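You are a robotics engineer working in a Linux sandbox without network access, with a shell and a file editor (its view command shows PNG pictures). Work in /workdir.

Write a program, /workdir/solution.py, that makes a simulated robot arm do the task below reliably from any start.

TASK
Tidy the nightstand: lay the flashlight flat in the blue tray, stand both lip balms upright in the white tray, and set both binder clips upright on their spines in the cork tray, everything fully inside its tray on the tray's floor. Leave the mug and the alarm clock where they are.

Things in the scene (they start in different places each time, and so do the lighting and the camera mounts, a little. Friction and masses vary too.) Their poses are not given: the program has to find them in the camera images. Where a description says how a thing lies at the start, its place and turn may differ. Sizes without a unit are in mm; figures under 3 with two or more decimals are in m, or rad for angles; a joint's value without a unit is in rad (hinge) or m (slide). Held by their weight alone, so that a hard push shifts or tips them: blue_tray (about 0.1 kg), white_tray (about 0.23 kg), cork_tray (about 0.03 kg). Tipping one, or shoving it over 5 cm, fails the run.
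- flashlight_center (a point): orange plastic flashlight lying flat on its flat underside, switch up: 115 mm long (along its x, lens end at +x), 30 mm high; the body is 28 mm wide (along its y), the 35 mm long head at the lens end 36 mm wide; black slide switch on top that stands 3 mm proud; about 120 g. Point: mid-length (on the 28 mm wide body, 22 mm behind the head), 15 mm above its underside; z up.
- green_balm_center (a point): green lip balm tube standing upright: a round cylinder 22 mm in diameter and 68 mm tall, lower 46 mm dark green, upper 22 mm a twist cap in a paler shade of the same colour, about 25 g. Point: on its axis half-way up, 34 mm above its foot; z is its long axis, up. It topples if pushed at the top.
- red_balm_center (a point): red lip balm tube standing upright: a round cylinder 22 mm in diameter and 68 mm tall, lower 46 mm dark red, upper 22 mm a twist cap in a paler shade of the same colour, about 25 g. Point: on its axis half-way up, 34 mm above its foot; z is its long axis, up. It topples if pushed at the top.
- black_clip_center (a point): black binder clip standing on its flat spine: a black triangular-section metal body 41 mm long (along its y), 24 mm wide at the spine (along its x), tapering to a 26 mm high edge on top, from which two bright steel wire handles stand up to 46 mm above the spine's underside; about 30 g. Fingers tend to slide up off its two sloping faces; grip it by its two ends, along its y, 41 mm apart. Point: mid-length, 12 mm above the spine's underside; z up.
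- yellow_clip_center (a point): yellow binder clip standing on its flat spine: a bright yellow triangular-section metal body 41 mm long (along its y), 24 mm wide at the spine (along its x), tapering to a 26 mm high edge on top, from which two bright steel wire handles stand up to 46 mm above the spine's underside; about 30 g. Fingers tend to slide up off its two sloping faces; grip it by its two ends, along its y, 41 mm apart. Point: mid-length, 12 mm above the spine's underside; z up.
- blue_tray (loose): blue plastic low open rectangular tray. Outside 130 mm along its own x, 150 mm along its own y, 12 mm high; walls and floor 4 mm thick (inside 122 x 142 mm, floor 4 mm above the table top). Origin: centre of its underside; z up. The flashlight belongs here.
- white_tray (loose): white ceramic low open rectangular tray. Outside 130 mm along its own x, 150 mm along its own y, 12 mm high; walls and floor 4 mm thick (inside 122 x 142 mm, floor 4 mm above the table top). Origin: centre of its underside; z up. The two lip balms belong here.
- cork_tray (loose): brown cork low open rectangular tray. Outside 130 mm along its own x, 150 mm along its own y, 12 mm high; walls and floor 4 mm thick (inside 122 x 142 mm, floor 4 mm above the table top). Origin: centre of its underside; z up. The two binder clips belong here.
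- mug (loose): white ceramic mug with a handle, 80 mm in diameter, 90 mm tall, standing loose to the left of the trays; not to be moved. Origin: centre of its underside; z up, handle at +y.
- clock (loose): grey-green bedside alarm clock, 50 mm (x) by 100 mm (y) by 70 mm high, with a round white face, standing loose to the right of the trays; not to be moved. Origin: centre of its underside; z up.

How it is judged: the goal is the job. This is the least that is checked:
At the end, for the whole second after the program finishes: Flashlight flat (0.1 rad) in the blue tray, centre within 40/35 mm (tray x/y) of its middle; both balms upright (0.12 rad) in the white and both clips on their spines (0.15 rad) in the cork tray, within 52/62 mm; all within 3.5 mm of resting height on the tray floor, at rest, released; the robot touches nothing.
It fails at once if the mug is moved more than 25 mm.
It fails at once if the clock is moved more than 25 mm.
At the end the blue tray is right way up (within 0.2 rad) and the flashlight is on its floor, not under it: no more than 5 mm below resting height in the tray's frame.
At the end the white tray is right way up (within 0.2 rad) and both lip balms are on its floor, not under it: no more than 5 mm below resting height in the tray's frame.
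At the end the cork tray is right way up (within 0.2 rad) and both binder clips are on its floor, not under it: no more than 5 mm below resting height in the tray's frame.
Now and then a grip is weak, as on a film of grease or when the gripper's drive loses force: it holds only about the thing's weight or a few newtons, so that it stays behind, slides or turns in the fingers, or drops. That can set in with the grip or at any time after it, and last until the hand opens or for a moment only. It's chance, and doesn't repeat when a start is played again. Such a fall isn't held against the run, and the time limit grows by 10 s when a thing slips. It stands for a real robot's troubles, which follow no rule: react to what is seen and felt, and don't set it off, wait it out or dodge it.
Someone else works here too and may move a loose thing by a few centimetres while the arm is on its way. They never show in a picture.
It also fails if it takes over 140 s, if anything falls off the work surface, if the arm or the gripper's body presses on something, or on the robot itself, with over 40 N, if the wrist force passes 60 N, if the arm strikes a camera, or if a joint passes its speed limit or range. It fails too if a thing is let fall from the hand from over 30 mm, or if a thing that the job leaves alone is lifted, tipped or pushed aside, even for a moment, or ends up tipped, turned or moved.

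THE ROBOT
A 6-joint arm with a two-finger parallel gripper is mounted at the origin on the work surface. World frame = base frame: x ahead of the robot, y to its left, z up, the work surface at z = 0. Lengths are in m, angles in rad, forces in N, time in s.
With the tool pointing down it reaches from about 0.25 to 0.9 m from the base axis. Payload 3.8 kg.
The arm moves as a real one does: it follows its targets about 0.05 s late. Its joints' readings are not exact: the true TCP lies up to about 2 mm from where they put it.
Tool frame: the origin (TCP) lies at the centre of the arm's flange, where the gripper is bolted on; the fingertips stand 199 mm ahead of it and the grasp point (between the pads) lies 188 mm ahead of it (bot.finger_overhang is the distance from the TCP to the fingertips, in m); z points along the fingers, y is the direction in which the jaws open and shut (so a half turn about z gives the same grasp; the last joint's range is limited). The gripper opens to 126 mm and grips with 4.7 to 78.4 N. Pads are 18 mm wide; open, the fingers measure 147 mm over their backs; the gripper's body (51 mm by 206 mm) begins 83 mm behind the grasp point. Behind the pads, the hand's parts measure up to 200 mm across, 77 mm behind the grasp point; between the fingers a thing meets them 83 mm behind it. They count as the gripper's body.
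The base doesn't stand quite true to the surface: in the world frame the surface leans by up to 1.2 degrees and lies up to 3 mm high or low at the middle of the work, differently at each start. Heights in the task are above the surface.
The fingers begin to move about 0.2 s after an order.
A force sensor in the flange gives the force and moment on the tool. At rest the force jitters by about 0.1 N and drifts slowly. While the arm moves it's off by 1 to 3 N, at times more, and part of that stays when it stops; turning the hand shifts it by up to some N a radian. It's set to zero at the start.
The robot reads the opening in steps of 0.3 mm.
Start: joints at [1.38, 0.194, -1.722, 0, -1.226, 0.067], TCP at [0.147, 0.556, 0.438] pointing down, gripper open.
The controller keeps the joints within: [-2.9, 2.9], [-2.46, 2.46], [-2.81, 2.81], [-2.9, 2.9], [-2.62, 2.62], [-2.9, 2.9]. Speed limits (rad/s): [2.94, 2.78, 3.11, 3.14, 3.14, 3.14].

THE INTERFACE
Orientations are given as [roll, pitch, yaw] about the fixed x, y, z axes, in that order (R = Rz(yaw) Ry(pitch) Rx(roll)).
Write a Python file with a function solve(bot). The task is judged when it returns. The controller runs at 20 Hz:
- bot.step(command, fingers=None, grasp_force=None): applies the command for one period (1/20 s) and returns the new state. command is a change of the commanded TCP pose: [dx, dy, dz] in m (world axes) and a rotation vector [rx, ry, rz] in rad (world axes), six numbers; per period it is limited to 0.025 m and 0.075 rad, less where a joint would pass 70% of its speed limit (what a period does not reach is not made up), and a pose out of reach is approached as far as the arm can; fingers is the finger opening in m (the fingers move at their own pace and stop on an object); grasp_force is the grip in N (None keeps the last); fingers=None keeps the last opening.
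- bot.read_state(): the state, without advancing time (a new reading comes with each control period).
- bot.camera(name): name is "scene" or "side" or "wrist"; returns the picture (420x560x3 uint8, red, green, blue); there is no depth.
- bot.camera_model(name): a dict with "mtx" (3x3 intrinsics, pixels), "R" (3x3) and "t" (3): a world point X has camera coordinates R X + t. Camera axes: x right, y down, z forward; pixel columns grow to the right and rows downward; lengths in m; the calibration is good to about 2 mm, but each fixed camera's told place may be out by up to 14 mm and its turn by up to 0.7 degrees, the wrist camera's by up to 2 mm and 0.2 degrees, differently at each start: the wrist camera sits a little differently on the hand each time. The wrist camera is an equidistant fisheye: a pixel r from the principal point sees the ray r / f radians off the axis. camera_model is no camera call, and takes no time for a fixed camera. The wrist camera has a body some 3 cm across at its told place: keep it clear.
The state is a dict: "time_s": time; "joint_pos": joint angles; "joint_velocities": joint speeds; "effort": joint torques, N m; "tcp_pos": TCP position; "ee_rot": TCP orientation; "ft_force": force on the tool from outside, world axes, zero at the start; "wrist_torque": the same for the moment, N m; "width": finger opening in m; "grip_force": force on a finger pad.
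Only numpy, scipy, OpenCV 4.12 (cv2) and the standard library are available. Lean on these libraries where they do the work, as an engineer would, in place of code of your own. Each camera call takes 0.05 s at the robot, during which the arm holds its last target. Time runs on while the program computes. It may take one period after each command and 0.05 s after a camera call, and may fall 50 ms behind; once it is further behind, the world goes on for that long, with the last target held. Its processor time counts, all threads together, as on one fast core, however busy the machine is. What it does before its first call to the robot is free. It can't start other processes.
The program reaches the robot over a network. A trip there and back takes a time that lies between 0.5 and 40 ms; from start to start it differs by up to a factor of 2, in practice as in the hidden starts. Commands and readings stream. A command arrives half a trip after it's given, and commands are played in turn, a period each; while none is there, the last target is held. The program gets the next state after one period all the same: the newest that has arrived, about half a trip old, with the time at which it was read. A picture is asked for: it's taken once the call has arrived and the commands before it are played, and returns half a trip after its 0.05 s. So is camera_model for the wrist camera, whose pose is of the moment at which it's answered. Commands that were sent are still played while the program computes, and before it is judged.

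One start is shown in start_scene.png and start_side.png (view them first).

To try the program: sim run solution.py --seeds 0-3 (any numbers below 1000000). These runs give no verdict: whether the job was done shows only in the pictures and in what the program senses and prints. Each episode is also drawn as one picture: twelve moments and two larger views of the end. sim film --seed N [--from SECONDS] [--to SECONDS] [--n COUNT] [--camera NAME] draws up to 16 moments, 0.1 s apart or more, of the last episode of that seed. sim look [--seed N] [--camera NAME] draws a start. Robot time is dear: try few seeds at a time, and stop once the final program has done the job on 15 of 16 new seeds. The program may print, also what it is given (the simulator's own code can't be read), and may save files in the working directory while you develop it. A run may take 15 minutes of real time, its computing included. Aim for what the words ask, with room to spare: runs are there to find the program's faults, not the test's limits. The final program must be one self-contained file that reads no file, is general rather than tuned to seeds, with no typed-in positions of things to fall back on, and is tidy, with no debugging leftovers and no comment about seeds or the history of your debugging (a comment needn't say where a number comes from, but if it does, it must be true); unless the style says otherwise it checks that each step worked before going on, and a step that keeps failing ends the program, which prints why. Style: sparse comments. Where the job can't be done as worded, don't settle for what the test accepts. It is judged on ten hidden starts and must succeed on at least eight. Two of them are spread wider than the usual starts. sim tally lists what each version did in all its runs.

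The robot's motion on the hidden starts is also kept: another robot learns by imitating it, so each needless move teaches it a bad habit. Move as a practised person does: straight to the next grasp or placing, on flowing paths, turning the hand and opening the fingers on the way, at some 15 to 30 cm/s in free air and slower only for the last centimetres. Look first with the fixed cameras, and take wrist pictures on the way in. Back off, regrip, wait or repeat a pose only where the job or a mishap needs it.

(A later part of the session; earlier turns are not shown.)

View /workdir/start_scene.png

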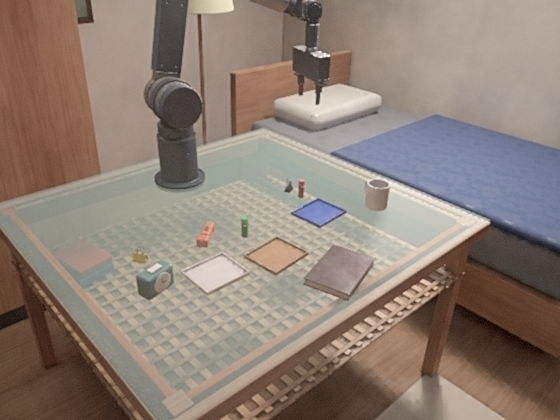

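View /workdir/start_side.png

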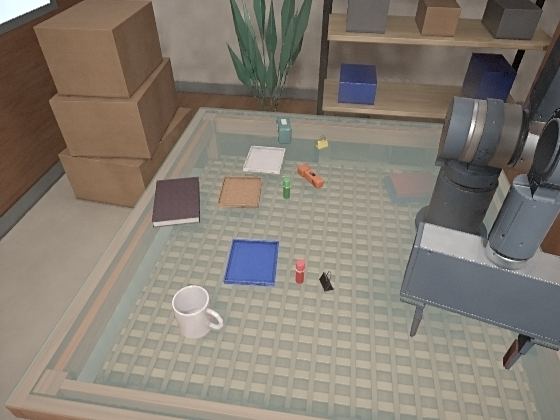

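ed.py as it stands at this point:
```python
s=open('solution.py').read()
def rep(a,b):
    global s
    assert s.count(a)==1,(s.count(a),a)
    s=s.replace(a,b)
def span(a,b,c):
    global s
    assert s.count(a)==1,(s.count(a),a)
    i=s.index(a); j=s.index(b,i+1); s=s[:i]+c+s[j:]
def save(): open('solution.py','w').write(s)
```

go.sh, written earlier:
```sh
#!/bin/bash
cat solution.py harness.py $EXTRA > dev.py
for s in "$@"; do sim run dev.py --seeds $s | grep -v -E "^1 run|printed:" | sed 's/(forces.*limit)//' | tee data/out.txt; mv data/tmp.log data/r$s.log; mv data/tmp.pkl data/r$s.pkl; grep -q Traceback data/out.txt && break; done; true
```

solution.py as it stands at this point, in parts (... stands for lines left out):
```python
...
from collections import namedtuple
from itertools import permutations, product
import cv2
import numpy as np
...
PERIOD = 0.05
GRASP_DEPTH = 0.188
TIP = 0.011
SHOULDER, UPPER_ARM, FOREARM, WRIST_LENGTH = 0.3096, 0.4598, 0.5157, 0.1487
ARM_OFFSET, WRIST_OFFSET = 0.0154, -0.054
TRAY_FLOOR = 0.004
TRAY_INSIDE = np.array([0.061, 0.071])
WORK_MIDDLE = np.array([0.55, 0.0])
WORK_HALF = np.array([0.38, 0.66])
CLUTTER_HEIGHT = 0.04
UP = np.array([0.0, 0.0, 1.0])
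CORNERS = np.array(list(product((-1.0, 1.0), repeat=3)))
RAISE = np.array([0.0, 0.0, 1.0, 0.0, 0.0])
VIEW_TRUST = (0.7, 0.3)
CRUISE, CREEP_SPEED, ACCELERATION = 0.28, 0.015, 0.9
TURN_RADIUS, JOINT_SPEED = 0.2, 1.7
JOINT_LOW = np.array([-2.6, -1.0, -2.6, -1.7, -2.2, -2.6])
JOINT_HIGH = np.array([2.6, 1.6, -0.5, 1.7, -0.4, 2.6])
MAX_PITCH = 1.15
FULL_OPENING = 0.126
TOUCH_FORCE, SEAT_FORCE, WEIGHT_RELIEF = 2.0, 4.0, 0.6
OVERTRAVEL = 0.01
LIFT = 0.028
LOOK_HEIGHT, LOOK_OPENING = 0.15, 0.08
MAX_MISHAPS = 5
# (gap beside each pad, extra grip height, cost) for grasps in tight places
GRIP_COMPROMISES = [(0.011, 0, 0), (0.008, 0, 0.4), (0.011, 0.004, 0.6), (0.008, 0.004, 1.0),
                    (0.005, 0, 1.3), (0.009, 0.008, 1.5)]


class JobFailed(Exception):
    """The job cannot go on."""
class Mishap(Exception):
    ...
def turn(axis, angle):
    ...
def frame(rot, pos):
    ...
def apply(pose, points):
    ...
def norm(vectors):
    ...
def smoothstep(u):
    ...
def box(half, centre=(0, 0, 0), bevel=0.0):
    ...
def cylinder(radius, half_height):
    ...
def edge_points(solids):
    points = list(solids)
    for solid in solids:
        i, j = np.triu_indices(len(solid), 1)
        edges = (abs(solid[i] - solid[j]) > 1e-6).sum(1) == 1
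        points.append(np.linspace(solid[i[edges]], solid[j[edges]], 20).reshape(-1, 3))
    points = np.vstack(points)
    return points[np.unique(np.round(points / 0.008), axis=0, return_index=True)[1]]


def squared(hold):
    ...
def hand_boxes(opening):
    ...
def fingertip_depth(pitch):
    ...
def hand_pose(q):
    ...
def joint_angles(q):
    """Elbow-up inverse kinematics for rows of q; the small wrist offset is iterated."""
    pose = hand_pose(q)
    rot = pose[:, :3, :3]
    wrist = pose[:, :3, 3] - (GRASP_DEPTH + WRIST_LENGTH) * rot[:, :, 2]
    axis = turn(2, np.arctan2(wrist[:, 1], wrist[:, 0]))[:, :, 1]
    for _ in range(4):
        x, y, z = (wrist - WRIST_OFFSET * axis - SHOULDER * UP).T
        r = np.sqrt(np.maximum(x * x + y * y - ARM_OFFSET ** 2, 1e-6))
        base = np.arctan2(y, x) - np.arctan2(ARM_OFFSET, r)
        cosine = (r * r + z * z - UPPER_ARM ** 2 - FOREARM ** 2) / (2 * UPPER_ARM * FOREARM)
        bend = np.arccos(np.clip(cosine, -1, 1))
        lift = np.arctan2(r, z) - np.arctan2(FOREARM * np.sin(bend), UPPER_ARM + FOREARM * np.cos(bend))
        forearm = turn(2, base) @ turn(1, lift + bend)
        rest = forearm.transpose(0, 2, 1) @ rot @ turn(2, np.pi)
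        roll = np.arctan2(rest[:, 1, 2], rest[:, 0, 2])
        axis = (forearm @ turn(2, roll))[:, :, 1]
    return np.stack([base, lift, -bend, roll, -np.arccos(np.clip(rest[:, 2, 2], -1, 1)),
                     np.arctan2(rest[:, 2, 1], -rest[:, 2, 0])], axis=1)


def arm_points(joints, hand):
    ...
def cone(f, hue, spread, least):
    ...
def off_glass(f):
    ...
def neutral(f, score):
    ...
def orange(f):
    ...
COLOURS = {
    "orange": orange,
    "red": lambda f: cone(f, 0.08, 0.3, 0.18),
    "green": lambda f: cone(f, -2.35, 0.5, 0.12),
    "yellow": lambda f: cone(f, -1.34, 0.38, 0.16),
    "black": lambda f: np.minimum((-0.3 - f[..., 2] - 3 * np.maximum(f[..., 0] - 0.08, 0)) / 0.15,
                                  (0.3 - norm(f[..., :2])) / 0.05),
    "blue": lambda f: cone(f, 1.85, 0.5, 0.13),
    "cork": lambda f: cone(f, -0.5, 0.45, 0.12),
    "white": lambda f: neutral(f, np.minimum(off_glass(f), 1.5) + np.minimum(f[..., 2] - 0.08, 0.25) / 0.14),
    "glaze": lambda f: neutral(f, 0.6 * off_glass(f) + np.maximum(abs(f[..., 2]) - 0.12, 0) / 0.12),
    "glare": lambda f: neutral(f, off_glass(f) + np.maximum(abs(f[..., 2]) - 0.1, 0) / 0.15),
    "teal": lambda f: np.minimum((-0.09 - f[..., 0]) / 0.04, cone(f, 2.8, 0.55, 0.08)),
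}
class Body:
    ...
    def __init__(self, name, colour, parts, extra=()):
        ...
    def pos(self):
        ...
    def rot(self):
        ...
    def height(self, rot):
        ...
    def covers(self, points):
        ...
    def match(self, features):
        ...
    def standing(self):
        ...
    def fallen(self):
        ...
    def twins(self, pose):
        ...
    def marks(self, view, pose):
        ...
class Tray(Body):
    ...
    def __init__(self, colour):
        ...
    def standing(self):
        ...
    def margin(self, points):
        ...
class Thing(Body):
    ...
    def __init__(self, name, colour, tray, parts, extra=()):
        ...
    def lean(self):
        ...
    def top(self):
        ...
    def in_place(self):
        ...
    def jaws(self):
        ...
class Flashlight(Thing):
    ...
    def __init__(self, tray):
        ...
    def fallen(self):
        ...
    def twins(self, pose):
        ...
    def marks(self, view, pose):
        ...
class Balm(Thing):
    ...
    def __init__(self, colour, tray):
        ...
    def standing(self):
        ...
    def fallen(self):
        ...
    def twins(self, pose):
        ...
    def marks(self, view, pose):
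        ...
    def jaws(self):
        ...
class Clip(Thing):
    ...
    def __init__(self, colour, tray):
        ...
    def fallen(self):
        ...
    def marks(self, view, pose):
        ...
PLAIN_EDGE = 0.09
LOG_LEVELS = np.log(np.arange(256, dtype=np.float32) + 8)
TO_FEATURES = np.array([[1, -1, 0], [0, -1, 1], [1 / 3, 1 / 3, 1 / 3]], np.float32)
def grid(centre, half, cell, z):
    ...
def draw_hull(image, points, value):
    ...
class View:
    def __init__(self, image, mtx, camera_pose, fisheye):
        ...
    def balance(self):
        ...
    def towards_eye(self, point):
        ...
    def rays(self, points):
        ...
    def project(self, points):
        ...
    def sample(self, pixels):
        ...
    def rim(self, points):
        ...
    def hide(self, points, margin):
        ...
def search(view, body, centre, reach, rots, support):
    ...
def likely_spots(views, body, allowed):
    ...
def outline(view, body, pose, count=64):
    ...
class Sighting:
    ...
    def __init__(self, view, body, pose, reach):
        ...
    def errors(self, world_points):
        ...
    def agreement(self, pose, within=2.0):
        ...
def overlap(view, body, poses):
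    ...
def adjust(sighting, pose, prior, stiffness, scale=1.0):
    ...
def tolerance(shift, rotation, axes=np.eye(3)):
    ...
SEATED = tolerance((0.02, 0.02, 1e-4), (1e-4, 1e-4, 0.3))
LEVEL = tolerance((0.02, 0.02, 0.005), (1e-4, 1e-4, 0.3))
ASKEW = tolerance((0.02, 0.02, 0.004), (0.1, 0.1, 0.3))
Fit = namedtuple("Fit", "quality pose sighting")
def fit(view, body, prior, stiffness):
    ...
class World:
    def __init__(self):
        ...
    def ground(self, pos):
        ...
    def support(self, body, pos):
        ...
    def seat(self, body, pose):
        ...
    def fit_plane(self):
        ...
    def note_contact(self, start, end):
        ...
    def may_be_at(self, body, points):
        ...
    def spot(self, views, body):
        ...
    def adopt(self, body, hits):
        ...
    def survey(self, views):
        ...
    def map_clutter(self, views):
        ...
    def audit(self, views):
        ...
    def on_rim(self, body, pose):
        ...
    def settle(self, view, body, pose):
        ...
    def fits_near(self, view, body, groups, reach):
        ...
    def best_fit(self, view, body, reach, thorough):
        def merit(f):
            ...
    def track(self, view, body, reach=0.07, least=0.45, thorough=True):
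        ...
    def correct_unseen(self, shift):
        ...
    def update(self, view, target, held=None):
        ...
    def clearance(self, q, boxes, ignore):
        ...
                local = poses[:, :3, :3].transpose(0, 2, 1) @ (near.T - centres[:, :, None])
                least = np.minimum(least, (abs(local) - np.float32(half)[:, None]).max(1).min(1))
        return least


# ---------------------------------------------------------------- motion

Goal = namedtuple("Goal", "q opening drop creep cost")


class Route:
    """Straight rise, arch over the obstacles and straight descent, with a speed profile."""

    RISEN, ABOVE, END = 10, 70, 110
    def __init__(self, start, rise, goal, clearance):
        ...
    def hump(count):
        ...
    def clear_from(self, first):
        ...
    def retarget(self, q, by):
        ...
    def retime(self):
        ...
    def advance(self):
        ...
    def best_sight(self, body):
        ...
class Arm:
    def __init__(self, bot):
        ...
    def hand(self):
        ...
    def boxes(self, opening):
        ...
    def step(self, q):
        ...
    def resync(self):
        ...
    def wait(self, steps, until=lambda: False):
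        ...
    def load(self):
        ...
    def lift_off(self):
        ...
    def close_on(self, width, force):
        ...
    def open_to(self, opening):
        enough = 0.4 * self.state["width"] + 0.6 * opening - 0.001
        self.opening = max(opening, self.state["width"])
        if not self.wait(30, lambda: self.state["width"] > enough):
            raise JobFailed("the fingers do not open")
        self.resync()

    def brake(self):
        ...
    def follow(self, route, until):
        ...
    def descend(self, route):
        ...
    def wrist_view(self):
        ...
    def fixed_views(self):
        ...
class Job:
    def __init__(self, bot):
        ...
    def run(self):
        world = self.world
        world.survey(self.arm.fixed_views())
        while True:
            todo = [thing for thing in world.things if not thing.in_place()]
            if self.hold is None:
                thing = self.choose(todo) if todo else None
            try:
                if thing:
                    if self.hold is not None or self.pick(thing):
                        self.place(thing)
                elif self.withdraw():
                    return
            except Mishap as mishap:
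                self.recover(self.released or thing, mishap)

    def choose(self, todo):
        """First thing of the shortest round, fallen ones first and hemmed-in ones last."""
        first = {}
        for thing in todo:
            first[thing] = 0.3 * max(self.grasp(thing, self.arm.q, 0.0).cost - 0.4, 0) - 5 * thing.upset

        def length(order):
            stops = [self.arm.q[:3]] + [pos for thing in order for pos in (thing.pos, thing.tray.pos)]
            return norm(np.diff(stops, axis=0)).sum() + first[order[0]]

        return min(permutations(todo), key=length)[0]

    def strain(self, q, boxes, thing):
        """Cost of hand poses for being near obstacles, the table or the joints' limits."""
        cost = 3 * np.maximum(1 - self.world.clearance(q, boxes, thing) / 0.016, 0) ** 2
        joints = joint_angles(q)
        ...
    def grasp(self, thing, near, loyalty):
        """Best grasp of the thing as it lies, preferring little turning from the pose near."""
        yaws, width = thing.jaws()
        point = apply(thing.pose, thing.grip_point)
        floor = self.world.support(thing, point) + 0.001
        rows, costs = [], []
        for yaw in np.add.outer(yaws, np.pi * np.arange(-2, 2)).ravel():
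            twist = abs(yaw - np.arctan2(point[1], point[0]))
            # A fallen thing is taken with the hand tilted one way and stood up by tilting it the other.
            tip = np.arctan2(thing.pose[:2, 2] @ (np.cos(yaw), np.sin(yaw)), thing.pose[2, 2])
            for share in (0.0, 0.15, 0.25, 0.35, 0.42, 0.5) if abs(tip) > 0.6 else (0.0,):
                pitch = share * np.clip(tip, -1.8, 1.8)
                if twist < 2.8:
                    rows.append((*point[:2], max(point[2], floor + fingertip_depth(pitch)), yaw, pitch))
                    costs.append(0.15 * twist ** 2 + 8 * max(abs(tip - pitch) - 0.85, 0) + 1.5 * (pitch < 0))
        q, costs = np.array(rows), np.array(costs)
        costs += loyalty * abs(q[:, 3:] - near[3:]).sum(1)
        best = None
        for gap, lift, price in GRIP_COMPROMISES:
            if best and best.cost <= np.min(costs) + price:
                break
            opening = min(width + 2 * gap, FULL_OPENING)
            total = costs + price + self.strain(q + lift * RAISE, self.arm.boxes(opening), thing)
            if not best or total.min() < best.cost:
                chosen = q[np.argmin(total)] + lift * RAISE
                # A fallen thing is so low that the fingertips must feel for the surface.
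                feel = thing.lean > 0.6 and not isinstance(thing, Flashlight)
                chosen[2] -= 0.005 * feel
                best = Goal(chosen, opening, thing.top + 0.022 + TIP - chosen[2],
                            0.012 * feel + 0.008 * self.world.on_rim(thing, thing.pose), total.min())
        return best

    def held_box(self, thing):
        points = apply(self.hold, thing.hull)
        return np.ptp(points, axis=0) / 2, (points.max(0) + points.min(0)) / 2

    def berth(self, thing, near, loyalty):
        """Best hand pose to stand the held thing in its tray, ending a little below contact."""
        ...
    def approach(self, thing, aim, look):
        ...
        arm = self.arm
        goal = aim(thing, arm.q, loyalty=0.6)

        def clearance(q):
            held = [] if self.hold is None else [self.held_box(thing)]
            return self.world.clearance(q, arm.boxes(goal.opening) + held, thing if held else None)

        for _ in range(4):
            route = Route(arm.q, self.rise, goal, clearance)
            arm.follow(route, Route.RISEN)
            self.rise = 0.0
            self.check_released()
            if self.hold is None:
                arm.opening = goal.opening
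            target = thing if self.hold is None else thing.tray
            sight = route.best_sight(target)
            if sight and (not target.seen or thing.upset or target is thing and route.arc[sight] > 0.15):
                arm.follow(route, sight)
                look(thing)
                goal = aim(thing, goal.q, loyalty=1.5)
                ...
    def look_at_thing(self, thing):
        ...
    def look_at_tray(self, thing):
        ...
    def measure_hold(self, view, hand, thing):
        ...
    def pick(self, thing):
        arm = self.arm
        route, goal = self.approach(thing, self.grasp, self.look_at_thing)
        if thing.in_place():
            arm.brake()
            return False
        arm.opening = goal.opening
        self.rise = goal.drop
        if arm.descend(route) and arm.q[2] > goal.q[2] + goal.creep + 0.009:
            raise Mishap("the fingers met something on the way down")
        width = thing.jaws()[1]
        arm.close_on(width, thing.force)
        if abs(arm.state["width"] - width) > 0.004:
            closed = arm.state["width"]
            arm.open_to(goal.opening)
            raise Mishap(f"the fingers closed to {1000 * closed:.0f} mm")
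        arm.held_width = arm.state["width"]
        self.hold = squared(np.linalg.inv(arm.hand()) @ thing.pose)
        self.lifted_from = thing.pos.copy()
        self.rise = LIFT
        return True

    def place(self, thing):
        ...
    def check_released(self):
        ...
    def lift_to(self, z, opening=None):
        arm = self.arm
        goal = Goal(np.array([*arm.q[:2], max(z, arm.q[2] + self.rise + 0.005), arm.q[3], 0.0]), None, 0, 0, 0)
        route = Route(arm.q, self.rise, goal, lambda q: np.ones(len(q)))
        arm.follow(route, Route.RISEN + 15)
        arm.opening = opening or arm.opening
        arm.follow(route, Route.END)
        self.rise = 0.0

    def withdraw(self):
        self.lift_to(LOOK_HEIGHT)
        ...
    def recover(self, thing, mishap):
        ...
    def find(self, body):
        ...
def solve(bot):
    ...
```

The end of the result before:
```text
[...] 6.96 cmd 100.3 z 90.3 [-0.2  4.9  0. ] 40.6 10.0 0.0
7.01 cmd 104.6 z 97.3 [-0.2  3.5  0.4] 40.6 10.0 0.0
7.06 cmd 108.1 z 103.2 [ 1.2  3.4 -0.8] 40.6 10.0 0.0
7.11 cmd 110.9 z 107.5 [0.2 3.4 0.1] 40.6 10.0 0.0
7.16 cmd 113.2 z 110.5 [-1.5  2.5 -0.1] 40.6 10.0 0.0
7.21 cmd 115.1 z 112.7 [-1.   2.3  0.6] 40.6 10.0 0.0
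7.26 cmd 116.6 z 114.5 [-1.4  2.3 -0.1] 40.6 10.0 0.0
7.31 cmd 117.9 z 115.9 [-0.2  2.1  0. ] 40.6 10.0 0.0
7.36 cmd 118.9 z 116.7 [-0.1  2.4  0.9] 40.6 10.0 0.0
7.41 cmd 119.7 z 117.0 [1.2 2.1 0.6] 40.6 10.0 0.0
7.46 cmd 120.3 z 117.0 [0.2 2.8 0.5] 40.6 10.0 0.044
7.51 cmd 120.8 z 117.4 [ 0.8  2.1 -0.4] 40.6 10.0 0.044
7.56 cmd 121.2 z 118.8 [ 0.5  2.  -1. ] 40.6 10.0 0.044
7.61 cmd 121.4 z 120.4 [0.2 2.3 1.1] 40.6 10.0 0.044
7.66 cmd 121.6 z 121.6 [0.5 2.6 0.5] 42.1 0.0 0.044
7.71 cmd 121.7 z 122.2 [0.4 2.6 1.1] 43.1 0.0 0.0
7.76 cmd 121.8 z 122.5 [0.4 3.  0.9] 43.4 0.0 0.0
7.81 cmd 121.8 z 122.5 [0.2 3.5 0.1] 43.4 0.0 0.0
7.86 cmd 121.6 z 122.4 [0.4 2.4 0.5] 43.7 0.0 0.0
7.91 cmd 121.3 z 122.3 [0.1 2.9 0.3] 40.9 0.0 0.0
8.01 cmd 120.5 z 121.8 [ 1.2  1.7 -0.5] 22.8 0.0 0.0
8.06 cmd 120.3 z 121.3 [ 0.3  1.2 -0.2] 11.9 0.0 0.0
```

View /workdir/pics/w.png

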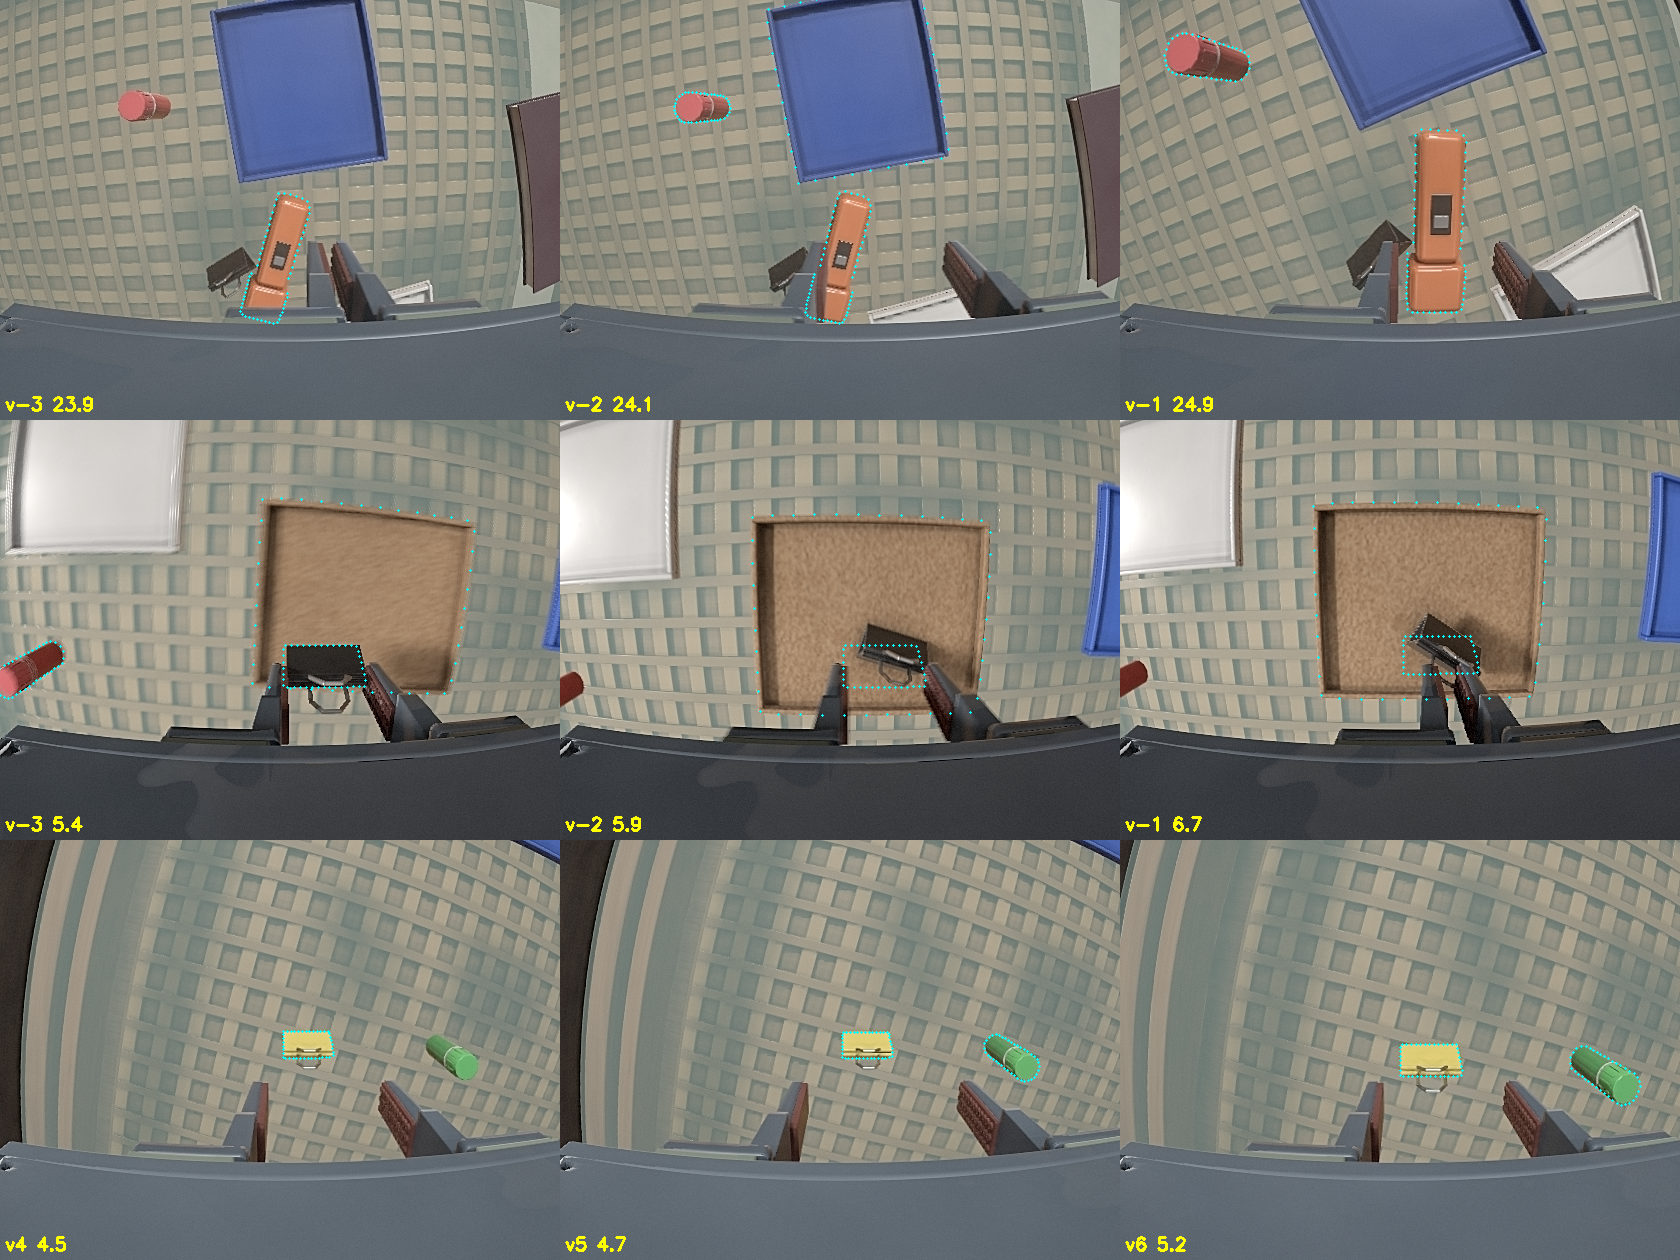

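```bash
cd /workdir; export OPENBLAS_NUM_THREADS=1; python3 - <<'E'
from ed import *
rep("edges = (abs(solid[i] - solid[j]) > 1e-6).sum(1) == 1","edges = ((abs(solid[i] - solid[j]) > 1e-6).sum(1) == 1) | (norm(solid[i] - solid[j]) < 0.03)")
rep('"q opening drop creep cost")','"q opening drop creep cost blocked", defaults=(None, 0.0, 0.0, 0.0, False))')
rep("arm.q[3], 0.0]), None, 0, 0, 0)","arm.q[3], 0.0]))")
span("        best = None\n        for gap","    def held_box",'''        cost = np.inf
        for gap, lift, price in GRIP_COMPROMISES:
            if costs.min() + price < cost:
                tried = min(width + 2 * gap, FULL_OPENING)
                total = costs + price + self.strain(q + lift * RAISE, self.arm.boxes(tried), thing)
                if total.min() < cost:
                    cost, chosen, opening = total.min(), q[np.argmin(total)] + lift * RAISE, tried
        heights = np.arange(0, 0.07, 0.004)
        tight = heights[self.world.clearance(chosen + np.outer(heights, RAISE), hand_boxes(opening), thing) < 0.002]
        creep = tight.max() + 0.006 if len(tight) else 0.008 * self.world.on_rim(thing, thing.pose)
        if thing.lean > 0.6 and not isinstance(thing, Flashlight):
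            # It lies so low that the fingertips must feel for the surface.
            chosen[2] -= 0.005
            creep = max(creep + 0.005, 0.012)
        drop = max(thing.top + 0.022 + TIP - chosen[2], creep + 0.012)
        return Goal(chosen, opening, drop, creep, cost, blocked=len(tight) > 0)

''')
span("            todo = [thing for","            try:",'''            if self.arm.state["time_s"] > TIME_LIMIT + 10 * sum(t.mishaps for t in world.things):
                raise JobFailed("time has run out")
            if self.hold is None:
                thing = self.choose()
''')
span("    def choose(","        def length",'''    def choose(self):
        """First thing of the shortest round, with dropped ones early and hemmed-in ones late."""
        todo = [thing for thing in self.world.things if not thing.in_place()]
        first = {}
        for thing in todo:
            goal = self.grasp(thing, self.arm.q, 0.0)
            first[thing] = 0.3 * max(goal.cost - 0.4, 0) + 3 * goal.blocked - 1.2 * thing.upset

''')
rep("key=length)[0]","key=length)[0] if todo else None")
rep("        if thing.in_place():\n            arm.brake()","        if thing.in_place() or goal.blocked and self.choose() is not thing:\n            arm.brake()")
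rep('''        if not self.wait(30, lambda: self.state["width"] > enough):
            raise JobFailed("the fingers do not open")
        self.resync()
''','''        for _ in range(4):
            if self.wait(14, lambda: self.state["width"] > enough):
                self.resync()
                return
            self.lift_off()
            self.step(self.q + 0.004 * RAISE)
        raise JobFailed("the fingers do not open")
''')
span("        if self.hold is None:\n            self.find(thing)","    def find(",'''        if self.hold is not None:
            gone = arm.wait(5, lambda: arm.state["width"] < 0.004)
            pose = arm.hand() @ self.hold
            if abs(arm.state["width"] - width) < 0.003:
                arm.held_width = width
                self.find(thing.tray)
                return
            if not gone and pose[2, 3] - world.seat(thing, pose)[2, 3] > SLIP_SAG + 0.022:
                # Caught by a narrower part, such as a clip's handles, and too high to let go.
                arm.held_width = arm.state["width"]
                self.hold[2, 3] += SLIP_SAG
                self.rise = SLIP_SAG
                return
            thing.pose, self.hold = world.seat(thing, pose), None
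            if not gone:
                arm.open_to(min(width + 0.015, FULL_OPENING))
        self.find(thing)

''')
rep("        arm.follow(route, Route.END)\n        self.rise = 0.0\n","        arm.follow(route, Route.END)\n        if opening:\n            arm.wait(10, lambda: arm.state[\"width\"] > 0.8 * opening)\n        self.rise = 0.0\n")
rep("MAX_MISHAPS = 5\n","SLIP_SAG = 0.018\nMAX_MISHAPS = 5\nTIME_LIMIT = 135.0\n")
save()
E
echo "_AT=44" > which.py; EXTRA="drop.py which.py" ./go.sh 9;  echo "_AT=52" > which.py; EXTRA="drop.py which.py" ./go.sh 11; echo "_AT=48" > which.py; EXTRA="drop.py which.py" ./go.sh 15
```

```text
seed 9: ran (56.02 s, 0.5 s of it while the program computed)
  peaks : {'wrist_N': 31.2, 'joint_speed': 0.54}; upsets: ['flashlight was moved 22 mm at 17.2 s']
      5.73 >>> Trouble with the yellow clip: it slipped.
     22.77 >>> Trouble with the flashlight: it slipped.
     32.63 >>> Trouble with the red balm: it slipped.
     54.52 >>> Done: everything was seen in its tray.
    END flashlight:12 green balm:30 red balm:29 yellow clip:25 black clip:28
seed 9 drawn, picture: /workdir/pics/film_100_9.png
seed 11: ran (50.36 s, 0.64 s of it while the program computed)
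  peaks : {'wrist_N': 24.83, 'joint_speed': 0.54}
      5.94 >>> Trouble with the black clip: it slipped.
     12.38 >>> Trouble with the flashlight: it slipped.
     29.62 >>> The green balm has shifted in the fingers.
     33.27 >>> Trouble with the green balm: it does not stand right in its tray.
     48.82 >>> Done: everything was seen in its tray.
    END flashlight:12 green balm:32 red balm:27 yellow clip:21 black clip:14
seed 11 drawn, picture: /workdir/pics/film_101_11.png
seed 15: ran (47.67 s, 0.33 s of it while the program computed)
  peaks : {'wrist_N': 24.89, 'joint_speed': 0.54}
      6.13 >>> Trouble with the green balm: it slipped.
     12.15 >>> The yellow clip has shifted in the fingers.
     12.30 >>> Trouble with the yellow clip: it slipped.
     34.00 >>> Trouble with the flashlight: it slipped.
     46.23 >>> Done: everything was seen in its tray.
    END flashlight:11 green balm:19 red balm:22 yellow clip:10 black clip:28
seed 15 drawn, picture: /workdir/pics/film_102_15.png
```

```bash
cd /workdir; sed -n 1,575p solution.py
```

```bash
cd /workdir; sed -n 576,1010p solution.py
```

```bash
cd /workdir; sed -n '1011,$p' solution.py; awk 'length>115' solution.py | wc -l
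```

```text
"""Tidy the nightstand: flashlight, lip balms and binder clips into their trays.

The fixed cameras give the layout. Wrist pictures taken on the move refine it by
fitting each body's outline, and every set-down ends on the force sensor.
"""
from collections import namedtuple
from itertools import permutations, product

import cv2
import numpy as np

cv2.setNumThreads(1)

PERIOD = 0.05
GRASP_DEPTH = 0.188
TIP = 0.011
SHOULDER, UPPER_ARM, FOREARM, WRIST_LENGTH = 0.3096, 0.4598, 0.5157, 0.1487
ARM_OFFSET, WRIST_OFFSET = 0.0154, -0.054
TRAY_FLOOR = 0.004
TRAY_INSIDE = np.array([0.061, 0.071])
WORK_MIDDLE = np.array([0.55, 0.0])
WORK_HALF = np.array([0.38, 0.66])
CLUTTER_HEIGHT = 0.04
UP = np.array([0.0, 0.0, 1.0])
CORNERS = np.array(list(product((-1.0, 1.0), repeat=3)))
RAISE = np.array([0.0, 0.0, 1.0, 0.0, 0.0])

VIEW_TRUST = (0.7, 0.3)
CRUISE, CREEP_SPEED, ACCELERATION = 0.28, 0.015, 0.9
TURN_RADIUS, JOINT_SPEED = 0.2, 1.7
JOINT_LOW = np.array([-2.6, -1.0, -2.6, -1.7, -2.2, -2.6])
JOINT_HIGH = np.array([2.6, 1.6, -0.5, 1.7, -0.4, 2.6])
MAX_PITCH = 1.15
FULL_OPENING = 0.126
TOUCH_FORCE, SEAT_FORCE, WEIGHT_RELIEF = 2.0, 4.0, 0.6
OVERTRAVEL = 0.01
LIFT = 0.028
LOOK_HEIGHT, LOOK_OPENING = 0.15, 0.08
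SLIP_SAG = 0.018
MAX_MISHAPS = 5
TIME_LIMIT = 135.0
# (gap beside each pad, extra grip height, cost) for grasps in tight places
GRIP_COMPROMISES = [(0.011, 0, 0), (0.008, 0, 0.4), (0.011, 0.004, 0.6), (0.008, 0.004, 1.0),
                    (0.005, 0, 1.3), (0.009, 0.008, 1.5)]


class JobFailed(Exception):
    """The job cannot go on."""


class Mishap(Exception):
    """A step went wrong and can be tried again."""


# ---------------------------------------------------------------- geometry

def turn(axis, angle):
    angle = np.asarray(angle, float)
    i, j = (axis + 1) % 3, (axis + 2) % 3
    rot = np.zeros(angle.shape + (3, 3))
    rot[..., axis, axis] = 1
    rot[..., i, i] = rot[..., j, j] = np.cos(angle)
    rot[..., j, i] = np.sin(angle)
    rot[..., i, j] = -np.sin(angle)
    return rot


def frame(rot, pos):
    pose = np.eye(4)
    pose[:3, :3], pose[:3, 3] = rot, pos
    return pose


def apply(pose, points):
    return np.asarray(points) @ pose[:3, :3].T + pose[:3, 3]


def norm(vectors):
    return np.sqrt(np.einsum("...i,...i", vectors, vectors))


def smoothstep(u):
    u = np.clip(u, 0, 1)
    return u * u * (3 - 2 * u)


def box(half, centre=(0, 0, 0), bevel=0.0):
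    cuts = bevel * (1 - np.eye(3)) if bevel else np.zeros((1, 3))
    return np.vstack([CORNERS * (half - cut) for cut in cuts]) + centre


def cylinder(radius, half_height):
    return np.array([(radius * np.cos(a), radius * np.sin(a), z)
                     for a in np.arange(16) * np.pi / 8 for z in (-half_height, half_height)])


def edge_points(solids):
    points = list(solids)
    for solid in solids:
        i, j = np.triu_indices(len(solid), 1)
        edges = ((abs(solid[i] - solid[j]) > 1e-6).sum(1) == 1) | (norm(solid[i] - solid[j]) < 0.03)
        points.append(np.linspace(solid[i[edges]], solid[j[edges]], 20).reshape(-1, 3))
    points = np.vstack(points)
    return points[np.unique(np.round(points / 0.008), axis=0, return_index=True)[1]]


def squared(hold):
    """A held thing's pose in tool axes, centred and squared up as the pads leave it."""
    axis = np.argmax(abs(hold[1, :2]))
    up, across = hold[:3, 2] * (1, 0, 1), np.array([0, np.sign(hold[1, axis]), 0])
    up /= norm(up)
    x, y = (np.cross(across, up), across) if axis else (across, np.cross(up, across))
    return frame(np.column_stack([x, y, up]), hold[:3, 3] * (1, 0, 1))


def hand_boxes(opening):
    """(half size, centre) of the hand's parts, in tool axes about the grasp point."""
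    boxes = [((0.0255, 0.103, 0.048), (0, 0, -0.14)), ((0.021, 0.103, 0.005), (0, 0, -0.088))]
    for side in (-1, 1):
        boxes += [((0.009, 0.0055, 0.028), (0, side * (opening / 2 + 0.0055), -0.017)),
                  ((0.011, 0.009, 0.02), (0, side * (opening / 2 + 0.011), -0.057)),
                  ((0.02, 0.02, 0.003), (0, side * (opening / 2 + 0.022), -0.08))]
    return boxes


def fingertip_depth(pitch):
    return TIP * np.cos(pitch) + 0.009 * abs(np.sin(pitch))


def hand_pose(q):
    """Frame at the grasp point for q = (x, y, z, yaw, pitch); pitch 0 points down."""
    q = np.asarray(q)
    pose = np.zeros(q.shape[:-1] + (4, 4))
    pose[..., :3, :3] = turn(2, q[..., 3]) @ turn(1, q[..., 4]) @ turn(0, np.pi)
    pose[..., :3, 3], pose[..., 3, 3] = q[..., :3], 1
    return pose


def joint_angles(q):
    """Elbow-up inverse kinematics for rows of q; the small wrist offset is iterated."""
    pose = hand_pose(q)
    rot = pose[:, :3, :3]
    wrist = pose[:, :3, 3] - (GRASP_DEPTH + WRIST_LENGTH) * rot[:, :, 2]
    axis = turn(2, np.arctan2(wrist[:, 1], wrist[:, 0]))[:, :, 1]
    for _ in range(4):
        x, y, z = (wrist - WRIST_OFFSET * axis - SHOULDER * UP).T
        r = np.sqrt(np.maximum(x * x + y * y - ARM_OFFSET ** 2, 1e-6))
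        base = np.arctan2(y, x) - np.arctan2(ARM_OFFSET, r)
        cosine = (r * r + z * z - UPPER_ARM ** 2 - FOREARM ** 2) / (2 * UPPER_ARM * FOREARM)
        bend = np.arccos(np.clip(cosine, -1, 1))
        lift = np.arctan2(r, z) - np.arctan2(FOREARM * np.sin(bend), UPPER_ARM + FOREARM * np.cos(bend))
        forearm = turn(2, base) @ turn(1, lift + bend)
        rest = forearm.transpose(0, 2, 1) @ rot @ turn(2, np.pi)
        roll = np.arctan2(rest[:, 1, 2], rest[:, 0, 2])
        axis = (forearm @ turn(2, roll))[:, :, 1]
    return np.stack([base, lift, -bend, roll, -np.arccos(np.clip(rest[:, 2, 2], -1, 1)),
                     np.arctan2(rest[:, 2, 1], -rest[:, 2, 0])], axis=1)


def arm_points(joints, hand):
    lift, reach = turn(2, joints[0]) @ turn(1, [joints[1], joints[1] - joints[2]])
    elbow = SHOULDER * UP + UPPER_ARM * lift[:, 2]
    return [np.zeros(3), SHOULDER * UP, elbow, elbow + FOREARM * reach[:, 2],
            apply(hand, -GRASP_DEPTH * UP)]


# ---------------------------------------------------------------- bodies

# Features f are log(R/G), log(B/G) and log brightness, each relative to the glass top.
# A colour's score is positive where it matches.
def cone(f, hue, spread, least):
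    along = f[..., 0] * np.cos(hue) + f[..., 1] * np.sin(hue)
    across = f[..., 1] * np.cos(hue) - f[..., 0] * np.sin(hue)
    return np.minimum(along - least, along * np.tan(spread) - abs(across)) / 0.05


def off_glass(f):
    return (0.5 * f[..., 0] + 0.87 * f[..., 1] - 0.035) / 0.025


def neutral(f, score):
    return np.minimum(score, (0.2 - norm(f[..., :2])) / 0.04)


def orange(f):
    # On a blue or cork floor, which its sides mirror, redness alone tells it from the floor.
    floor = np.quantile(f[::3, ::3, 0], 0.25)
    return (f[..., 0] - (floor + 0.44) / 2) / 0.06 if abs(floor) > 0.13 else cone(f, -0.44, 0.3, 0.27)


COLOURS = {
    "orange": orange,
    "red": lambda f: cone(f, 0.08, 0.3, 0.18),
    "green": lambda f: cone(f, -2.35, 0.5, 0.12),
    "yellow": lambda f: cone(f, -1.34, 0.38, 0.16),
    "black": lambda f: np.minimum((-0.3 - f[..., 2] - 3 * np.maximum(f[..., 0] - 0.08, 0)) / 0.15,
                                  (0.3 - norm(f[..., :2])) / 0.05),
    "blue": lambda f: cone(f, 1.85, 0.5, 0.13),
    "cork": lambda f: cone(f, -0.5, 0.45, 0.12),
    "white": lambda f: neutral(f, np.minimum(off_glass(f), 1.5) + np.minimum(f[..., 2] - 0.08, 0.25) / 0.14),
    "glaze": lambda f: neutral(f, 0.6 * off_glass(f) + np.maximum(abs(f[..., 2]) - 0.12, 0) / 0.12),
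    "glare": lambda f: neutral(f, off_glass(f) + np.maximum(abs(f[..., 2]) - 0.1, 0) / 0.15),
    "teal": lambda f: np.minimum((-0.09 - f[..., 0]) / 0.04, cone(f, 2.8, 0.55, 0.08)),
}


class Body:
    """A rigid body: convex parts that form its outline, and extra ones only to keep clear of."""

    cell = 0.004
    sure_merit = 0.8
    edge_reach = 10
    edge_inset = 0.7  # pixels by which rounded edges appear inside the model's
    yaws = np.arange(12) * np.pi / 12

    def __init__(self, name, colour, parts, extra=()):
        self.name, self.colour, self.parts = name, colour, parts
        self.hull = np.vstack([*parts, *extra])
        self.size = np.ptp(np.vstack(parts), axis=0)
        self.radius = norm(self.size) / 2
        self.cloud = edge_points([*parts, *extra])
        self.pose = None
        self.seen = False
        self.upset = False
        self.glaring = False
        self.levels = []

    @property
    def pos(self):
        return self.pose[:3, 3]

    @property
    def rot(self):
        return self.pose[:3, :3]

    def height(self, rot):
        return -(self.hull @ rot[2]).min()

    def covers(self, points):
        offsets = (points - self.pos) * (1, 1, 0) @ self.rot
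        return (abs(offsets) < self.size / 2 + 0.003).all(-1)

    def match(self, features):
        score = COLOURS[self.colour](features)
        if self.glaring:
            score = np.maximum(score, COLOURS["glare"](features))
        return np.clip(score, -1, 1).astype(np.float32)

    def standing(self):
        """Groups of rotations to search; the best of each group is fitted."""
        return [turn(2, self.yaws)]

    def fallen(self):
        return []

    def twins(self, pose):
        """Poses in the same place whose outline is easily mistaken for this one's."""
        return []

    def marks(self, view, pose):
        """Bonus for a pose that puts the body's markings where the picture has them."""
        return 0.0


class Tray(Body):
    cell = 0.005
    edge_reach = 18

    def __init__(self, colour):
        super().__init__(colour + " tray", colour, [box((0.065, 0.075, 0.006))],
                         [box((*TRAY_INSIDE, 0.006))])

    def standing(self):
        return list(turn(2, np.arange(-4, 14).reshape(2, 9) * np.pi / 18))

    def margin(self, points):
        """How far inside the walls each point is."""
        return (TRAY_INSIDE - abs((points - self.pos) @ self.rot)[..., :2]).min(-1)


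class Thing(Body):
    cell = 0.002
    force = 10.0

    def __init__(self, name, colour, tray, parts, extra=()):
        super().__init__(name, colour, parts, extra)
        self.tray = tray
        self.mishaps = 0

    @property
    def lean(self):
        return np.arccos(np.clip(self.pose[2, 2], -1, 1))

    @property
    def top(self):
        return apply(self.pose, self.hull)[:, 2].max()

    def in_place(self):
        return self.seen and self.lean < 0.1 and self.tray.margin(apply(self.pose, self.hull)).min() > 0

    def jaws(self):
        """Hand yaws, up to a half turn, that can grip it as it lies, and its width for them."""
        axis = 1 if abs(self.pose[2, 1]) < 0.7 else 0
        return [np.arctan2(self.pose[0, axis], -self.pose[1, axis])], self.widths[axis]


class Flashlight(Thing):
    cell = 0.003
    edge_inset = 1.0
    force = 15.0
    widths = (0.115, 0.028)
    grip_point = (0.004, 0, 0.006)
    berths = [((0, 0), np.pi / 2), ((0, 0), -np.pi / 2)]

    def __init__(self, tray):
        super().__init__("flashlight", "orange", tray,
                         [box((0.04, 0.014, 0.015), (-0.0175, 0, 0), 0.003),
                          box((0.0175, 0.018, 0.015), (0.04, 0, 0), 0.003)])

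    def fallen(self):
        return [turn(2, self.yaws) @ turn(0, roll) for roll in (np.pi / 2, -np.pi / 2, np.pi)]

    def twins(self, pose):
        return [frame(turn(2, np.pi) @ pose[:3, :3], pose[:3, 3])]

    def marks(self, view, pose):
        patch = np.linspace((-0.018, 0, 0.015), (-0.002, 0, 0.015), 8)
        misfit = 0.0
        for k, roll in enumerate(turn(0, np.arange(4) * np.pi / 2)):
            face = pose @ frame(roll, 0)
            features, clear = view.sample(view.project(apply(face, patch))[None])
            if face[:3, 2] @ view.towards_eye(pose[:3, 3]) > 0.45 and clear.any():
                misfit += abs((features[clear, 0] < 0.17).mean() - (k == 0))
        return -0.3 * misfit


class Balm(Thing):
    edge_inset = 0.55
    grip_point = (0, 0, 0.008)
    berths = list(product([(0, 0.031), (0, -0.031), (0.028, 0), (-0.028, 0)], np.arange(24) * np.pi / 12))

    def __init__(self, colour, tray):
        super().__init__(colour + " balm", colour, tray, [cylinder(0.011, 0.034)])

    def standing(self):
        return [[np.eye(3)]]

    def fallen(self):
        return [turn(2, self.yaws) @ turn(1, np.pi / 2)]

    def twins(self, pose):
        return [pose @ frame(turn(0, np.pi), 0)] if pose[2, 2] < 0.5 else []

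    def marks(self, view, pose):
        """A lying balm's cap is the paler end, set off by a silver ring."""
        side = (view.towards_eye(pose[:3, 3]) @ pose[:3, :3]) * (1, 1, 0)
        ends = np.outer((1, -1), np.linspace(0.005, 0.028, 47))[..., None] * UP
        features, clear = view.sample(view.project(apply(pose, ends + 0.011 * side / (norm(side) + 1e-9))))
        if pose[2, 2] > 0.5 or clear.mean(1).min() < 0.6:
            return 0.0
        pallor = features[..., 2] - norm(features[..., :2])
        ring = (pallor[:, 5:25] - np.maximum(pallor[:, :20], pallor[:, 10:30])).max(1)
        cap, foot = ring + 0.4 * np.median(pallor[:, 18:], axis=1)
        return np.clip(cap - foot, -0.2, 0.1) - 0.1

    def jaws(self):
        return (self.yaws if self.lean < 0.2 else [np.arctan2(self.pose[1, 2], self.pose[0, 2])]), 0.022


class Clip(Thing):
    sure_merit = np.inf  # from above it has much the same outline standing or lying
    edge_inset = 0.0
    widths = (0.02, 0.041)
    grip_point = (0, 0, 0.008)
    berths = [((side * 0.027 * np.cos(a), side * 0.03 * np.sin(a)), a)
              for side in (-1, 1) for a in np.arange(4) * np.pi / 2]

    def __init__(self, colour, tray):
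        wedge = np.array([(sx * x, sy * 0.0205, z) for sx in (-1, 1) for sy in (-1, 1)
                          for x, z in ((0.012, -0.012), (0.0025, 0.015))])
        super().__init__(colour + " clip", colour, tray, [wedge],
                         [box((0.006, 0.011, 0.01), (0, 0, 0.024))])

    def fallen(self):
        return [turn(2, self.yaws) @ turn(1, tip) for tip in (-1.75, 1.75)]

    def marks(self, view, pose):
        wire = [(sx * x, sy * y, z) for sx in (-1, 1) for sy in (-1, 1)
                for x, y, z in ((0.004, 0.009, 0.023), (0.0045, 0.007, 0.028), (0.005, 0.003, 0.033))]
        pixels = view.project(apply(pose, wire))
        wedge = cv2.convexHull(view.project(apply(pose, self.parts[0])).astype(np.float32))
        features, clear = view.sample(pixels[:, None] + list(product(range(-2, 3), repeat=2)))
        free = clear.all(1) & [cv2.pointPolygonTest(wedge, tuple(p), True) < -5 for p in pixels]
        return np.mean(free * np.where(np.ptp(features[..., 2], axis=1) > 0.25, 0.2, -0.3))


# ---------------------------------------------------------------- vision

PLAIN_EDGE = 0.09
LOG_LEVELS = np.log(np.arange(256, dtype=np.float32) + 8)
TO_FEATURES = np.array([[1, -1, 0], [0, -1, 1], [1 / 3, 1 / 3, 1 / 3]], np.float32)


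def grid(centre, half, cell, z):
    nx, ny = np.ceil(np.broadcast_to(half, 2) / cell).astype(int)
    points = np.full((2 * nx + 1, 2 * ny + 1, 3), z, np.float32)
    points[..., 0] = centre[0] + cell * np.arange(-nx, nx + 1)[:, None]
    points[..., 1] = centre[1] + cell * np.arange(-ny, ny + 1)
    return points


def draw_hull(image, points, value):
    hull = cv2.convexHull(np.round(points * 16).astype(np.int32))
    cv2.fillConvexPoly(image, hull, value, shift=4)


class View:
    def __init__(self, image, mtx, camera_pose, fisheye):
        self.mtx, self.fisheye = np.asarray(mtx), fisheye
        self.eye = camera_pose[:3, 3]
        self.to_camera = np.linalg.inv(camera_pose)
        self.clear = np.ones(image.shape[:2], np.uint8)
        levels = cv2.LUT(cv2.GaussianBlur(image, (3, 3), 0.7), LOG_LEVELS)
        self.features = cv2.transform(levels, TO_FEATURES)
        self.glass = np.zeros(3, np.float32)

    def balance(self):
        features, clear = self.sample(self.project(grid(WORK_MIDDLE, 0.8 * WORK_HALF, 0.013, 0)))
        features = features[clear]
        if len(features) > 30:
            # The glass is the greenest large surface.
            tint = off_glass(features)
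            self.glass = np.median(features[tint < np.quantile(tint, 0.25) + 1.2], axis=0)

    def towards_eye(self, point):
        return (self.eye - point) / norm(self.eye - point)

    def rays(self, points):
        local = apply(self.to_camera, points)
        return local[..., :2] / np.maximum(local[..., 2:], 0.005)

    def project(self, points):
        rays = self.rays(points)
        if self.fisheye:
            r = norm(rays)[..., None] + 1e-9
            rays = rays * (np.arctan(r) / r)
        return rays * self.mtx[0, 0] + self.mtx[:2, 2]

    def sample(self, pixels):
        pixels = pixels.astype(np.float32)
        features = cv2.remap(self.features, pixels, None, cv2.INTER_LINEAR,
                             borderMode=cv2.BORDER_REPLICATE)
        return features - self.glass, cv2.remap(self.clear, pixels, None, cv2.INTER_NEAREST) > 0

    def rim(self, points):
        return cv2.convexHull(self.rays(points).astype(np.float32), returnPoints=False)[:, 0]

    def hide(self, points, margin):
        rim = points[self.rim(points)]
        edge = np.linspace(rim, np.roll(rim, -1, 0), 12, axis=1).reshape(-1, 3)
        polygon = np.round(self.project(edge)).astype(np.int32)
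        cv2.fillPoly(self.clear, [polygon], 0)
        cv2.polylines(self.clear, [polygon], True, 0, 2 * margin)


def search(view, body, centre, reach, rots, support):
    """Slide the body's silhouettes over the picture; return the best (score, pose)."""
    z = support + body.height(np.eye(3))
    origin = np.array([centre[0], centre[1], z])
    shadows = []
    for rot in rots:
        pose = frame(rot, (centre[0], centre[1], support + body.height(rot)))
        rays = [apply(pose, part) - view.eye for part in body.parts]
        shadows.append([(view.eye + r * (z - view.eye[2]) / r[:, 2:] - origin)[:, :2] / body.cell
                        for r in rays])
    pad = np.ceil(abs(np.vstack(sum(shadows, []))).max(0)).astype(int) + 3
    span = int(reach / body.cell)
    features, clear = view.sample(view.project(grid(centre, (pad + span - 0.5) * body.cell, body.cell, z)))
    evidence = (body.match(features) + 0.6) / np.float32(1.6) * clear
    found = []
    for rot, shadow in zip(rots, shadows):
        inside = np.zeros(2 * pad + 1, np.float32)
        for part in shadow:
            draw_hull(inside, (part + pad)[:, ::-1], 1)
        ring = cv2.dilate(inside, np.ones((5, 5))) - inside
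        scores = cv2.matchTemplate(evidence, inside / inside.sum() - ring / ring.sum(), cv2.TM_CCORR)
        _, best, _, (j, i) = cv2.minMaxLoc(scores)
        xy = origin[:2] + (np.array([i, j]) - span) * body.cell
        found.append((best / 1.25, frame(rot, (*xy, support + body.height(rot)))))
    return max(found, key=lambda entry: entry[0])


def likely_spots(views, body, allowed):
    """Where on the table the views agree on a patch of the body's colour and size."""
    cell = 0.006
    points = grid(WORK_MIDDLE, WORK_HALF, cell, body.height(np.eye(3)))
    size = int(np.sqrt(body.size[:2].prod()) * 0.85 / cell) | 1
    slack = cv2.getStructuringElement(cv2.MORPH_ELLIPSE, (11, 11))
    total = 0
    for view in views:
        features, clear = view.sample(view.project(points))
        evidence = np.maximum(body.match(features), 0) * clear
        peak = cv2.blur(evidence, (size, size)) - cv2.blur(evidence, (2 * size + 7, 2 * size + 7))
        total = total + np.sqrt(np.maximum(cv2.dilate(peak, slack), 0)) + 0.3 * peak
    total = total * allowed(points)
    least = max(0.6 * total.max(), 0.1)
    spots = []
    while len(spots) < 3 and total.max() > least:
        spots.append(points.reshape(-1, 3)[np.argmax(total), :2].astype(float))
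        total[norm(points[..., :2] - spots[-1]) < 0.06 + body.radius / 2] = 0
    return spots


def outline(view, body, pose, count=64):
    """Points on the silhouette, in body axes, and their outward normals in the picture."""
    parts = [apply(pose, part) for part in body.parts]
    rims = [view.rim(part) for part in parts]
    points, ahead = [], []
    for k, rim in enumerate(rims):
        loop = body.parts[k][np.append(rim, rim[0])]
        arc = np.append(0, np.cumsum(norm(np.diff(view.rays(apply(pose, loop)), axis=0))))
        at = np.interp((np.arange(count) + 0.5) / count * arc[-1], arc, np.arange(len(loop)))
        edge = np.diff(loop, axis=0)[at.astype(int)]
        spots = loop[at.astype(int)] + edge * (at % 1)[:, None]
        keep = np.ones(count, bool)
        for other in set(range(len(parts))) - {k}:
            polygon = view.rays(parts[other][rims[other]]).astype(np.float32)
            keep &= [cv2.pointPolygonTest(polygon, tuple(ray), True) < -0.008
                     for ray in view.rays(apply(pose, spots))]
        points.append(spots[keep])
        ahead.append((spots + 0.01 * edge)[keep])
    points = np.vstack(points)
    tangent = view.project(apply(pose, np.vstack(ahead))) - view.project(apply(pose, points))
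    return points, tangent[:, ::-1] * (1, -1) / norm(tangent)[:, None]


class Sighting:
    """Edges found in one view along the normals of a body's expected outline."""

    def __init__(self, view, body, pose, reach):
        points, normals = outline(view, body, pose)
        pixels = view.project(apply(pose, points))
        steps = np.arange(-reach - 4, reach + 5)
        features, clear = view.sample(pixels[:, None] + steps[:, None] * normals[:, None])
        inward = np.array([[1, 1, 1, 1, 0, -1, -1, -1, -1]], np.float32) / 8
        match = body.match(features)
        if isinstance(body, Tray):
            # Only the outermost edge counts: a shaded inner wall makes a second one.
            solid = np.where(clear, np.minimum(match, np.roll(match, 1, axis=1)), np.float32(-1))
            match = np.maximum(match, np.maximum.accumulate(solid[:, ::-1], axis=1)[:, ::-1])
        change = cv2.filter2D(match, -1, inward)[:, 4:-4]
        colours = np.exp(0.7 * features @ np.linalg.inv(TO_FEATURES).T)
        slope = norm(np.gradient(colours, axis=1))[:, 3:-3]
        # Glossy sides seen at a glancing angle lose their colour, so a plain strong edge also counts.
        beyond = cv2.filter2D(match, -1, np.maximum(-2 * inward, 0))[:, 4:-4]
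        plain = (slope[:, 1:-1] > PLAIN_EDGE) & (beyond < -0.5) & isinstance(body, Thing)
        strength = (np.maximum(change - 0.1, 0) + 0.35 * plain) * np.sqrt(slope[:, 1:-1])
        best = np.argmax(strength * (1 - 0.3 * (steps[4:-4] / reach) ** 2), axis=1)
        rows = np.arange(len(best))
        a, b, c = (slope[rows, best + k] for k in range(3))
        offset = best - reach + np.clip((c - a) / np.maximum(2 * (2 * b - a - c), 1e-3), -0.8, 0.8)
        in_view = clear[:, reach + 2:reach + 8].all(1)
        coloured = change[rows, best] > 0.25
        found = in_view & (coloured | plain[rows, best]) & clear[rows, best + 2] & clear[rows, best + 7]
        self.weights = np.where(coloured, 1.0, 0.75)[found]
        self.view, self.visible, self.expected = view, in_view.mean(), max(in_view.sum(), 16)
        self.points, self.normals = points[found], normals[found]
        self.pixels = (pixels + (offset[:, None] + body.edge_inset) * normals)[found]

    def errors(self, world_points):
        return ((self.view.project(world_points) - self.pixels) * self.normals).sum(-1)

    def agreement(self, pose, within=2.0):
        return (abs(self.errors(apply(pose, self.points))) < within) @ self.weights / self.expected
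```

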